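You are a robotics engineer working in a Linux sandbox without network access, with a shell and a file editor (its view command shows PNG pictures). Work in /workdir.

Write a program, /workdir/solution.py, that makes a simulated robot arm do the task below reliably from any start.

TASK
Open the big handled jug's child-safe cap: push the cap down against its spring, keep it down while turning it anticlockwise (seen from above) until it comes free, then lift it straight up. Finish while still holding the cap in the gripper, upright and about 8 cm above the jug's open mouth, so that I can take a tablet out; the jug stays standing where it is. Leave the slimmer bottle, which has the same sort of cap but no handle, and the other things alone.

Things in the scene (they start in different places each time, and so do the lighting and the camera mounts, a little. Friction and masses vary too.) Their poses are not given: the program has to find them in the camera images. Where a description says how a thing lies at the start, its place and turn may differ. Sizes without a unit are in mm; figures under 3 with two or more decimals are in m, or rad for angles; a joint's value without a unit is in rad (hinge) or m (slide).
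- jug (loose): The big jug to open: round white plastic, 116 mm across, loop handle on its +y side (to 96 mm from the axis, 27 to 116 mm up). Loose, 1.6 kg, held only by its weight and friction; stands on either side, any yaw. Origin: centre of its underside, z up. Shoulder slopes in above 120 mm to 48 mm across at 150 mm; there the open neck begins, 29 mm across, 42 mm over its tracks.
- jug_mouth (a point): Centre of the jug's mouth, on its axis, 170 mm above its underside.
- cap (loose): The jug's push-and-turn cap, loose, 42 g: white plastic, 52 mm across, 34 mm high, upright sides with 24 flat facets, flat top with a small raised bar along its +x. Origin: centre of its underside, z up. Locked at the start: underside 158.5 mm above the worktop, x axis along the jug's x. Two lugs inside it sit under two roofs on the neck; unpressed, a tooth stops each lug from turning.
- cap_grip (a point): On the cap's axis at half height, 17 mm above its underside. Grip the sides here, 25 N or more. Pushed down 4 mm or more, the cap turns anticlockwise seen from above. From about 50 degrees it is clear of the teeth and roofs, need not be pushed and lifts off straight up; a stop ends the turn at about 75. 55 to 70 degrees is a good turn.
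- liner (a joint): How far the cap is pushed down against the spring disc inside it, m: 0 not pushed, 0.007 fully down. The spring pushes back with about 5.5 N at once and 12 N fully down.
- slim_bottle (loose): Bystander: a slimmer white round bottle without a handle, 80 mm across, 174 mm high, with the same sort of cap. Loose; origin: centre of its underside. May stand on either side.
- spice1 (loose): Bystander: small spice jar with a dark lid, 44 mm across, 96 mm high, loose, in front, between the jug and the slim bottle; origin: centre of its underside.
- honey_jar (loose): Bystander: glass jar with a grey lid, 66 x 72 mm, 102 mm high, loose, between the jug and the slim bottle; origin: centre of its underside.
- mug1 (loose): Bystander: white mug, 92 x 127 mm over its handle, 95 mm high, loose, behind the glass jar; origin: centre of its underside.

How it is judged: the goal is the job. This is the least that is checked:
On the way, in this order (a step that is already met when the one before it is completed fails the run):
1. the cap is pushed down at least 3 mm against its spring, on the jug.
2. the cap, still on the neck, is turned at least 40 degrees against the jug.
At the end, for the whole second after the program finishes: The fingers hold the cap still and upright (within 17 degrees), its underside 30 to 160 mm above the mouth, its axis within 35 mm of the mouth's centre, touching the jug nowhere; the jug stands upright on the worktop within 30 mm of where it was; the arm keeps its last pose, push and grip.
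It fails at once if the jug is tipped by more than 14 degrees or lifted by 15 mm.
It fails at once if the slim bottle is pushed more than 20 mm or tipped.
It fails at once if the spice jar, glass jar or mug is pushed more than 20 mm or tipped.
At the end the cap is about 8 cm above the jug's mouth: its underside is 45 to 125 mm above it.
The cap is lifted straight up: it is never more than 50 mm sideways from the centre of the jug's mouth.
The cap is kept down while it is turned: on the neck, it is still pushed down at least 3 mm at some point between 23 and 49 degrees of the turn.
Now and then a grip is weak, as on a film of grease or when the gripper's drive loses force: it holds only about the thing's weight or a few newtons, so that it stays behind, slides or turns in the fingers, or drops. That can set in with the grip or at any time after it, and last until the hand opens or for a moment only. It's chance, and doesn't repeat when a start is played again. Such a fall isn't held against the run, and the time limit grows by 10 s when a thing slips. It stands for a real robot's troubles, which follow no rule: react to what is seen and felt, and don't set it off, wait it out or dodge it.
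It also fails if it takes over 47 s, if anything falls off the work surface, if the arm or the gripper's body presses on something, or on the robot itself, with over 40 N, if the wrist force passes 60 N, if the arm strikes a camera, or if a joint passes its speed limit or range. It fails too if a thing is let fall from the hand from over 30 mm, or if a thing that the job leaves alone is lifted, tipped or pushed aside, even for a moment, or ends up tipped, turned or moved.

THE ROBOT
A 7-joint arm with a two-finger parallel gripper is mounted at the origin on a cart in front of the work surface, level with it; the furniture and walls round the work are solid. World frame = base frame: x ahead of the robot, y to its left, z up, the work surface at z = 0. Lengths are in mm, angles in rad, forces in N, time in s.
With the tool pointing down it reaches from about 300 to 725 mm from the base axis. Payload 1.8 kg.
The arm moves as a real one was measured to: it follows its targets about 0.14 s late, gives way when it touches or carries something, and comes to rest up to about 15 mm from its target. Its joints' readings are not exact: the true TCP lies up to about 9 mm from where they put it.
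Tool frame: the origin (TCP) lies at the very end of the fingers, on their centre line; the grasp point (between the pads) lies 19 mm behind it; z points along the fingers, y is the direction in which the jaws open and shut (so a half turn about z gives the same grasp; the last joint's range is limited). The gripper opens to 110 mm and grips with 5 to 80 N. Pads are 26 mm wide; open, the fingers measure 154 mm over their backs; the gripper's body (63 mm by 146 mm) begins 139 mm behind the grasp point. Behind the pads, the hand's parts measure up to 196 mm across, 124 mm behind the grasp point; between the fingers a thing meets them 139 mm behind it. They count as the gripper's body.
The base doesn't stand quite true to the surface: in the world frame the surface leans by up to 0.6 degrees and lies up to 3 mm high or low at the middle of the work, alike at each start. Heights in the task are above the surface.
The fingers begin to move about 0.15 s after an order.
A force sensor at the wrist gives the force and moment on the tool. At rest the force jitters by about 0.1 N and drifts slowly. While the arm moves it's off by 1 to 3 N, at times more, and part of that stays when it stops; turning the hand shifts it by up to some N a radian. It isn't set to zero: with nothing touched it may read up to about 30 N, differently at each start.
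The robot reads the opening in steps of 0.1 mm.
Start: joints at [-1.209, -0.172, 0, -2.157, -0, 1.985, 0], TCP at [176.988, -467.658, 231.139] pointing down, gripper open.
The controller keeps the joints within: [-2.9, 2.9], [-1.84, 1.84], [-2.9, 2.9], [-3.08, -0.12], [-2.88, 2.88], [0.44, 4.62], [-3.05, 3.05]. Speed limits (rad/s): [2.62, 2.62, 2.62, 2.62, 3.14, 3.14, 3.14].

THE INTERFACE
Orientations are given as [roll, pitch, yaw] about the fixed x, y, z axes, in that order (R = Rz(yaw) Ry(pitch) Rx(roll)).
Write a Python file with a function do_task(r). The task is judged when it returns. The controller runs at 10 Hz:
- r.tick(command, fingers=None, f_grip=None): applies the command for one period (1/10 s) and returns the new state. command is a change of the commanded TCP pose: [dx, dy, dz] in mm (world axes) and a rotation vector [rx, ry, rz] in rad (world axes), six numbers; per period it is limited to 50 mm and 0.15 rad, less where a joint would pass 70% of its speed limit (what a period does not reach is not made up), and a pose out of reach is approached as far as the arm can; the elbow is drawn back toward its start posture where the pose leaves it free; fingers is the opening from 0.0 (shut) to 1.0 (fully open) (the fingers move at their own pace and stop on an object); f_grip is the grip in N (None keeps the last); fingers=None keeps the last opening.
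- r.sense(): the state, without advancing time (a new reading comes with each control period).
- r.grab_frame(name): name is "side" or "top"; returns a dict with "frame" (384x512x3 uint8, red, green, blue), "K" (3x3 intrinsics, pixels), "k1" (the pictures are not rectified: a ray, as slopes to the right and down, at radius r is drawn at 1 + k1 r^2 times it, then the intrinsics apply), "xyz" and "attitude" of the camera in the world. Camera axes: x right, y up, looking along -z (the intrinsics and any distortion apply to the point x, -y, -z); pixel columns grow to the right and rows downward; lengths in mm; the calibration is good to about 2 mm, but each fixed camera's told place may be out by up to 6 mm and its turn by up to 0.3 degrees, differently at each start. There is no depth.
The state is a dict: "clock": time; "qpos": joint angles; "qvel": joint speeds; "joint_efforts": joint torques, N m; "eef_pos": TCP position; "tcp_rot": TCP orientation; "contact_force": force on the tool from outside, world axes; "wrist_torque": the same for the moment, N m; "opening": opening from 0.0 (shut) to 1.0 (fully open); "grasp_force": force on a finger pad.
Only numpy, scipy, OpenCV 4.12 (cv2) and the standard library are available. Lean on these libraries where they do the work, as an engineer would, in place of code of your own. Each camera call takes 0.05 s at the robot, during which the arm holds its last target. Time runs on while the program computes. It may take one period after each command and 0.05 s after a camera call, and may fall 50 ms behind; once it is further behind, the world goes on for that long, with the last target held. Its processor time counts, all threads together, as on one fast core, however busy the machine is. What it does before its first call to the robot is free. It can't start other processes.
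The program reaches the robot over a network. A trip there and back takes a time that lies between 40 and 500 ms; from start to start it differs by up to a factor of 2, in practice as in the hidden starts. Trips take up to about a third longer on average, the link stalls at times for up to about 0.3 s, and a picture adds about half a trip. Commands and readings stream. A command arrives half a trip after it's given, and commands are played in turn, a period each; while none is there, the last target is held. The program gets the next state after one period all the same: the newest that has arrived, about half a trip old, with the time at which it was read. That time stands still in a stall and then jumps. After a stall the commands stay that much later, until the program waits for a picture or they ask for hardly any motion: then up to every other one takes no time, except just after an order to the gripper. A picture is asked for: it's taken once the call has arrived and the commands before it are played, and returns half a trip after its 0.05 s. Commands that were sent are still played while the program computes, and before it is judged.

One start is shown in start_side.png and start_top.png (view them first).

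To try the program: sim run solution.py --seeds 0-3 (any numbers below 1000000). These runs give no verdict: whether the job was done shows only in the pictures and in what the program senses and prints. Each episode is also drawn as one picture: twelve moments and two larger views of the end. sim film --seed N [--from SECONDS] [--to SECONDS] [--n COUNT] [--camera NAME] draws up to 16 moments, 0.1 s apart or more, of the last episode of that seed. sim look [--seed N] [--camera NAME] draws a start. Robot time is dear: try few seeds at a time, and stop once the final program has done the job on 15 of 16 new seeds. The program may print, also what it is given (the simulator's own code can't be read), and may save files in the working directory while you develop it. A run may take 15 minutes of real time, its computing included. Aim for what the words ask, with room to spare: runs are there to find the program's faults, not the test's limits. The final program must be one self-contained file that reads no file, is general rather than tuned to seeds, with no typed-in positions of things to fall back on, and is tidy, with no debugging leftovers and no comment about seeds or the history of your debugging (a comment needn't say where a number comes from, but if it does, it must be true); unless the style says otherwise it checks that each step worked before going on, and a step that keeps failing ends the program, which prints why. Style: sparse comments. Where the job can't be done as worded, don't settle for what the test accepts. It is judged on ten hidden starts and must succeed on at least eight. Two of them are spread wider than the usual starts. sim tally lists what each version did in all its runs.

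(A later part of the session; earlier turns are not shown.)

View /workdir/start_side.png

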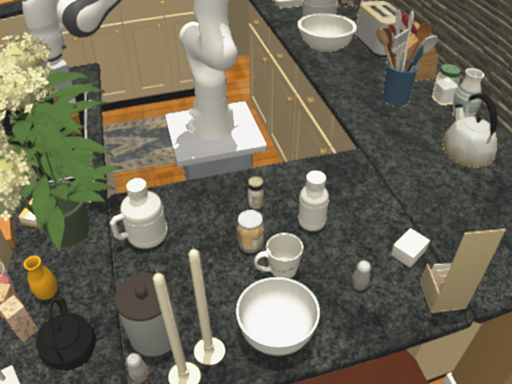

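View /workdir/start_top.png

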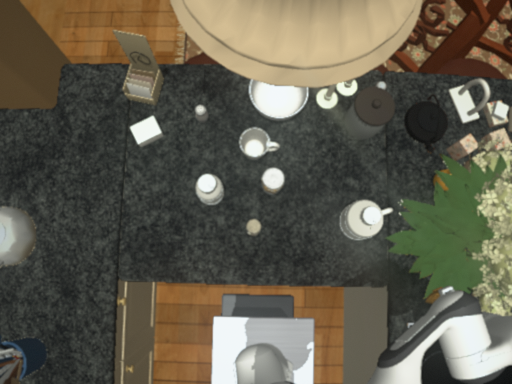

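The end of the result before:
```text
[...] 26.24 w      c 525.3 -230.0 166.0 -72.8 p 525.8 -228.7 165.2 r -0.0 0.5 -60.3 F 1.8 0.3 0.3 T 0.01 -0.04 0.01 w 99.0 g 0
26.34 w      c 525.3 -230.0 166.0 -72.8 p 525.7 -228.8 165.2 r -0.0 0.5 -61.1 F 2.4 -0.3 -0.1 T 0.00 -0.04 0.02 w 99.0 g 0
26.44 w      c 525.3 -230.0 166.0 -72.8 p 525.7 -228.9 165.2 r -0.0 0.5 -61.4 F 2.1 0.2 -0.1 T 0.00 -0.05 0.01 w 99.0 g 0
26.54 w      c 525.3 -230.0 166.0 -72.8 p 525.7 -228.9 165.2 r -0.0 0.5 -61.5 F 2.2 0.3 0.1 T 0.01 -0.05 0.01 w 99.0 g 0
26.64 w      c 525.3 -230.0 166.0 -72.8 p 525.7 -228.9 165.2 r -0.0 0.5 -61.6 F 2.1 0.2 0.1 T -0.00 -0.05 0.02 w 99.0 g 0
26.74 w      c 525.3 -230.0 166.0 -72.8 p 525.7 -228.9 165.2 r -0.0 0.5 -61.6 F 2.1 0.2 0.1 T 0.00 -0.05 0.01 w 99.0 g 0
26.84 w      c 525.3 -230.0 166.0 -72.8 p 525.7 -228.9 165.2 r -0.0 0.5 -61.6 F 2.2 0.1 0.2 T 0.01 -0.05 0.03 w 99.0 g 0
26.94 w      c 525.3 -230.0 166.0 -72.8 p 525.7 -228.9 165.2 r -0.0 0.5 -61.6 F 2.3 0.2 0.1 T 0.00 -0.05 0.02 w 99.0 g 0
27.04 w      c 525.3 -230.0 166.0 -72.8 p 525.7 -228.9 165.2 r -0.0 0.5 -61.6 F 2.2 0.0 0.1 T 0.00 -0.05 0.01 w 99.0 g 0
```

```bash
cd /workdir; cat > solution.py <<'E'
"""Open the handled jug's push-and-turn cap and hold it above the mouth. Units: mm, rad, N, s."""
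import cv2
import numpy as np
from scipy import ndimage
from scipy.spatial.transform import Rotation

CAP_WIDTH = 52.0
CAP_UNDERSIDE = 158.5
CAP_TOP = 192.5
MOUTH_HEIGHT = 170.0
BODY_PROFILE = [(58, 0), (58, 120), (24, 150)]  # (radius, height)
CAP_PROFILE = [(CAP_WIDTH / 2, CAP_UNDERSIDE), (CAP_WIDTH / 2, CAP_TOP)]
MIN_CONTRAST = 0.28

FULL_OPENING = 110.0
SENSOR_LEVER = 0.27  # m, wrist sensor to pads
TRAVEL_HEIGHT = 265.0
SWING_RADIUS = 370.0
GRIP_YAW = -1.25
GRIP_DEPTH = 29.0  # fingertips below the cap's top; clears the shoulder when pushed
TOUCH_GRIP = 5.0
FIRM_GRIP = 55.0
PUSH_FORCE = 16.0
PULL_FORCE = 7.0
MAX_SINK = 10.5  # the spring gives 7 mm, so more means that the fingers slide
TURN = np.radians(64)
STOP_TORQUE = 0.4  # N m
LIFT = MOUTH_HEIGHT + 80.0 - CAP_UNDERSIDE
ATTEMPTS = 4


class Abort(Exception):
    """The job cannot go on."""


class Regrip(Exception):
    """A step failed in a way that a fresh grip may cure."""


class View:
    """One camera picture, for matching the outlines of round white things."""

    def __init__(self, shot):
        self.K, self.k1, self.xyz = shot["K"], shot["k1"], np.asarray(shot["xyz"])
        self.R = Rotation.from_euler("xyz", shot["attitude"]).as_matrix() * [1, -1, -1]
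        self.white = np.log(shot["frame"].min(axis=2).astype(np.float32) + 40)

    def project(self, points):
        p = (points - self.xyz) @ self.R
        ray = p[..., :2] / p[..., 2:]
        ray = ray * (1 + self.k1 * (ray ** 2).sum(-1, keepdims=True))
        return ray * np.diag(self.K)[:2] + self.K[:2, 2]

    def sample(self, px):
        return ndimage.map_coordinates(self.white, [px[..., 1], px[..., 0]], order=1, mode="nearest")

    def hull(self, xy, profile):
        a = np.linspace(0, 2 * np.pi, 36, endpoint=False)
        circle = np.c_[np.cos(a), np.sin(a), np.zeros_like(a)]
        rings = np.vstack([radius * circle + [*xy, z] for radius, z in profile])
        return cv2.convexHull(self.project(rings).astype(np.float32))[:, 0]

    def outline(self, xy, profiles):
        """Evenly spaced pixels on the joint silhouette, and their outward normals."""
        hulls = [self.hull(xy, profile) for profile in profiles]
        points, normals = [], []
        for hull in hulls:
            edge = np.roll(hull, -1, axis=0) - hull
            length = np.linalg.norm(edge, axis=1)
            start = np.r_[0, np.cumsum(length)]
            s = np.arange(0, start[-1], 2.0)
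            i = np.searchsorted(start, s, side="right") - 1
            along = edge[i] / length[i, None]
            px = hull[i] + along * (s - start[i])[:, None]
            others = [other for other in hulls if other is not hull]
            free = [all(cv2.pointPolygonTest(o, tuple(p), True) < -1.5 for o in others) for p in px]
            points.append(px[free])
            normals.append(along[free][:, ::-1] * [1, -1])
        return np.vstack(points), np.vstack(normals)

    def fit(self, xy, profiles):
        """The place near xy where the outline has most contrast, and that contrast."""
        height = np.vstack(profiles)[:, 1].mean()
        for span, reach in ((21, 2.5), (4, 1.5)):
            g = np.linspace(-span, span, 15)
            grid = xy + np.stack(np.meshgrid(g, g), -1).reshape(-1, 2)
            points, normals = self.outline(xy, profiles)
            centres = self.project(np.c_[grid, np.full(len(grid), height)])
            px = points + (centres - self.project(np.r_[xy, height]))[:, None]
            step = self.sample(px - reach * normals) - self.sample(px + reach * normals)
            contrast = np.tanh(step).mean(axis=1)
            xy = grid[contrast.argmax()]
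        return xy, contrast.max()

    def jug_sized_blobs(self):
        cell = 4
        x, y = np.meshgrid(np.arange(230, 800, cell), np.arange(-520, 520, cell))
        plan = self.sample(self.project(np.stack([x, y, np.full(x.shape, 90)], -1)))
        g = np.arange(-20, 21) * cell
        radius = np.hypot(*np.meshgrid(g, g))
        inner, outer = (radius > 40) & (radius < 54), (radius > 66) & (radius < 80)
        score = cv2.filter2D(plan, -1, inner / inner.sum() - outer / outer.sum())
        peaks = np.flatnonzero(score == ndimage.maximum_filter(score, 15))
        peaks = peaks[np.argsort(-score.flat[peaks])[:6]]
        return np.c_[x.flat[peaks], y.flat[peaks]]


class Arm:
    """The arm with its tool pointing down. Poses and moves are [x, y, z, yaw]."""

    def __init__(self, r):
        self.r = r
        self.state = r.sense()
        self.target = self.pose
        self.zero = self.wrench

    @property
    def pose(self):
        return np.r_[self.state["eef_pos"], self.state["tcp_rot"][2]]

    @property
    def width(self):
        return self.state["opening"] * FULL_OPENING

    @property
    def wrench(self):
        return np.r_[self.state["contact_force"], self.state["wrist_torque"]]

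    @property
    def push(self):
        return (self.wrench - self.zero)[2]

    @property
    def twist(self):
        """Moment against an anticlockwise turn."""
        return -(self.wrench - self.zero)[5]

    @property
    def side_force(self):
        """Horizontal force on the pads, from the moments: they are far quieter than the forces."""
        mx, my = (self.wrench - self.zero)[3:5]
        return np.array([-my, mx]) / SENSOR_LEVER

    def step(self, move=(0, 0, 0, 0), width=None, grip=None):
        """Send one move, then hold still for as long as the link brings no new reading."""
        clock = self.state["clock"]
        fingers = None if width is None else width / FULL_OPENING
        self.target = self.target + move
        self.state = self.r.tick([*move[:3], 0, 0, move[3]], fingers, grip)
        for _ in range(30):
            if self.state["clock"] > clock:
                return
            self.state = self.r.tick([0] * 6)
        raise Abort("the robot sends no new readings")

    def wait(self, periods, **gripper):
        self.step(**gripper)
        for _ in range(periods - 1):
            self.step()

    def tare(self):
        readings = []
        for _ in range(3):
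            self.step()
            readings.append(self.wrench)
        self.zero = np.mean(readings, axis=0)

    def glide(self, goal):
        """Carry the target smoothly to the goal."""
        move = goal - self.target
        periods = int(max(np.linalg.norm(move[:3]) / 24, abs(move[3]) / 0.095)) + 3
        u = np.linspace(0, 1, periods + 1)
        for share in np.diff(u * u * (3 - 2 * u)):
            self.step(share * move)

    def toward(self, goal):
        limit = np.array([3, 3, 3, 0.05])
        return np.clip(0.25 * (goal - self.pose), -limit, limit)

    def settle(self, goal, tolerance):
        """Work off the error that joint friction leaves after a move."""
        self.wait(3)
        for _ in range(15):
            if np.abs(goal - self.pose)[:3].max() < tolerance:
                return
            self.step(self.toward(goal))
        if np.abs(goal - self.pose)[:3].max() > tolerance + 3:
            raise Abort(f"the arm does not reach {goal[:3].round()}")

    def comply(self, push, turn=0.0):
        """One period of pressing down with a force while giving way sideways."""
        side = np.clip(0.4 * self.side_force, -2, 2)
        rise = np.clip(0.35 * (self.push - push), -3, 4)
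        self.step(np.r_[side, rise, turn])


def find_jug(r):
    profiles = [BODY_PROFILE, CAP_PROFILE]
    for _ in range(ATTEMPTS):
        top, side = View(r.grab_frame("top")), View(r.grab_frame("side"))
        matches = []
        for blob in top.jug_sized_blobs():
            top_xy, top_contrast = top.fit(blob, profiles)
            side_xy, side_contrast = side.fit(top_xy, profiles)
            matches.append(((top_contrast + side_contrast) / 2, (top_xy + side_xy) / 2))
        contrast, xy = max(matches, key=lambda match: match[0])
        if contrast > MIN_CONTRAST:
            print(f"Jug seen at {xy.round()}, outline contrast {contrast:.2f}.")
            return xy
    raise Abort("nothing in the pictures has the jug's outline")


def approach(arm, xy):
    """Swing round close to the base, clear of the worktop's clutter, then reach out over the cap."""
    bearing = (np.arctan2(arm.pose[1], arm.pose[0]) + 3 * np.arctan2(xy[1], xy[0])) / 4
    above = np.r_[xy, CAP_TOP + 28, GRIP_YAW + np.pi / 2]
    swing = SWING_RADIUS * np.array([np.cos(bearing), np.sin(bearing)])
    arm.step(width=20, grip=TOUCH_GRIP)
    arm.glide(np.r_[swing, TRAVEL_HEIGHT, (arm.pose[3] + above[3]) / 2])
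    arm.glide(above)
    arm.settle(above, 4)


def feel_top(arm, xy):
    """The arm's height reading when the fingertips rest on the cap."""
    arm.wait(2)
    arm.tare()
    while arm.target[2] > CAP_TOP - 45:
        before = arm.pose
        move = arm.toward(np.r_[xy, before[2:]])
        move[2] = -np.clip(0.4 * (5.5 - arm.push), 0.5, 2)
        arm.step(move)
        if arm.push > 3.5 and before[2] - arm.pose[2] < 0.6:
            return arm.pose[2]
        if arm.pose[2] < CAP_TOP - 18:
            break
    raise Abort("the cap is not felt where it was seen")


def straddle(arm, goal):
    """Take the load off the cap, open the hand and bring the fingers round the cap's sides."""
    if abs(arm.push) > 2:
        arm.glide(np.r_[arm.target[:2], arm.pose[2:]])
    arm.wait(4, width=FULL_OPENING, grip=TOUCH_GRIP)
    arm.glide(np.r_[(arm.target + goal - arm.pose)[:2], goal[2:]])
    arm.settle(goal, 2.5)


def centre(arm, goal):
    """Close softly, giving way along the jaws; return the goal moved onto the cap's middle."""
    arm.tare()
    jaws = np.array([np.sin(arm.pose[3]), -np.cos(arm.pose[3]), 0, 0])
    width = 96.0
    for period in range(50):
        force = arm.side_force @ jaws[:2]
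        closed = arm.width < CAP_WIDTH + 2 and arm.state["grasp_force"] > 1
        if closed and abs(force) < (0.5 if period < 35 else 1.5):
            return goal + jaws * (jaws @ (arm.pose - goal))
        if arm.width < CAP_WIDTH - 10:
            break
        if abs(force) < 1.2:
            width = max(width - 3, 0)
        move = arm.toward(goal)
        give = 0.6 * (force - np.clip(force, -0.2, 0.2))
        arm.step(move + jaws * (np.clip(give, -2, 2) - jaws @ move), width=width)
    raise Abort(f"the fingers do not find the cap's sides (opening {arm.width:.0f} mm)")


def check_held(arm):
    if abs(arm.width - CAP_WIDTH) > 6:
        raise Regrip("the cap left the fingers")
    if arm.state["grasp_force"] < 25:
        raise Regrip("the grip is weak")


def grip(arm):
    arm.wait(3, width=0, grip=FIRM_GRIP)
    for _ in range(8):
        if arm.state["grasp_force"] > 0.8 * FIRM_GRIP:
            break
        arm.step()
    check_held(arm)


def press(arm, rest_z, turn=0.0):
    arm.comply(PUSH_FORCE, turn)
    check_held(arm)
    if rest_z - arm.pose[2] > MAX_SINK:
        raise Regrip("the fingers slid down the cap")


def push_down(arm, rest_z):
    for _ in range(40):
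        press(arm, rest_z)
        if arm.push > PUSH_FORCE - 1.5 and rest_z - arm.pose[2] > 2:
            print(f"Cap pushed down {rest_z - arm.pose[2]:.1f} mm with {arm.push:.0f} N.")
            return
    raise Regrip("the cap does not go down")


def turn_cap(arm, rest_z):
    start = arm.pose[3]
    for _ in range(50):
        left = start + TURN - arm.pose[3]
        if left < 0.03:
            break
        if arm.twist > STOP_TORQUE:
            break
        press(arm, rest_z, min(0.25 * left, 0.06))
    print(f"Cap turned {np.degrees(arm.pose[3] - start):.0f} degrees.")


def lift_off(arm, rest_z):
    """Ease the cap off the neck with a pull well under the jug's weight, then raise it."""
    resisted = 0
    for _ in range(60):
        arm.comply(-PULL_FORCE)
        check_held(arm)
        if arm.pose[2] < rest_z + 4:
            xy = arm.pose[:2]
            resisted += arm.push < 2 - PULL_FORCE
        if resisted > 4 or arm.pose[2] > rest_z + 12:
            break
    if arm.pose[2] < rest_z + 12:
        raise Regrip("the cap is not free")
    goal = np.r_[xy, rest_z + LIFT, arm.pose[3]]
    for _ in range(50):
        move = arm.toward(goal)
        move[2] = min(0.25 * (goal[2] - arm.pose[2]), 7)
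        arm.step(move)
        check_held(arm)
        if np.abs(goal - arm.pose).max() < 4:
            break
    for _ in range(6):
        arm.step()
        check_held(arm)


def open_jug(r):
    xy = find_jug(r)
    arm = Arm(r)
    approach(arm, xy)
    goal = np.r_[xy, feel_top(arm, xy) - GRIP_DEPTH, GRIP_YAW + np.pi / 2]
    straddle(arm, goal)
    goal = centre(arm, goal)
    goal[3] = GRIP_YAW
    for _ in range(ATTEMPTS):
        straddle(arm, goal)
        goal = centre(arm, goal)
        print(f"Cap felt at {goal[:3].round()}.")
        try:
            grip(arm)
            rest_z = arm.pose[2]
            push_down(arm, rest_z)
            turn_cap(arm, rest_z)
            lift_off(arm, rest_z)
            return
        except Regrip as trouble:
            print(f"Trouble: {trouble}.")
    raise Abort(f"the cap did not come off in {ATTEMPTS} attempts")


def do_task(r):
    try:
        open_jug(r)
        print("Done: the cap is held above the open jug.")
    except Abort as reason:
        print(f"Stopped: {reason}.")
E
cat > harness.txt <<'E'

import pickle as _pk, sys as _sys
_task = do_task
class _Wrap:
    def __init__(s, r): s.r=r; s.L=[]; s.frames=[]; st=r.sense(); s.c=np.r_[st['eef_pos'],st['tcp_rot'][2]]; s.n={}; s.mem={}
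    def sense(s): return s.r.sense()
    def grab_frame(s,n):
        f=s.r.grab_frame(n); s.frames.append((n,f)); return f
    def tick(s,c,fingers=None,f_grip=None):
        f=_sys._getframe(1); names=[]
        while f: names.append(f.f_code.co_name); f=f.f_back
        i=min([names.index(k) for k in ('open_jug','do_task','remove_cap') if k in names]); tag=names[i-1]
        s.n[tag]=s.n.get(tag,0)+1
        c,fingers,f_grip=_fault(s,tag,c,fingers,f_grip)
        st=s.r.tick(c,fingers,f_grip); s.c=s.c+[c[0],c[1],c[2],c[5]]; s.L.append((tag,s.c,st)); return st
def _fault(s,tag,c,fingers,g): return c,fingers,g
def do_task(r):
    w=_Wrap(r)
    try: _task(w)
    finally:
        for n in ('side',): w.grab_frame(n)
        k=abs(hash(tuple(np.round(w.frames[0][1]['xyz'],3))))%100000
        print('log',k); _pk.dump(w.L,open(f'data/l{k}.pkl','wb')); _pk.dump(w.frames,open(f'data/f{k}.pkl','wb'))
E
cat solution.py harness.txt > dev.py; sim run dev.py --seeds 0-1
```

```text
seed 0: ran (24.5 s)
  peaks (forces smoothed over 0.04 s; joint_speed as a share of its limit): {'wrist_N': 17.54, 'joint_speed': 0.39}
  printed:
    Jug seen at [488.  80.], outline contrast 0.63.
    Cap felt at [492.  82. 170.].
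    Cap pushed down 7.6 mm with 17 N.
    Cap turned 64 degrees.
    Done: the cap is held above the open jug.
    log 82603
seed 1: ran (24.05 s)
  peaks (forces smoothed over 0.04 s; joint_speed as a share of its limit): {'wrist_N': 16.77, 'joint_speed': 0.38}
  printed:
    Jug seen at [ 618. -218.], outline contrast 0.55.
    Cap felt at [ 623. -221.  172.].
    Cap pushed down 7.8 mm with 15 N.
    Cap turned 62 degrees.
    Done: the cap is held above the open jug.
    log 39563
seed 0 drawn, picture: /workdir/pics/film_7_0.png
seed 1 drawn, picture: /workdir/pics/film_7_1.png
2 run
```

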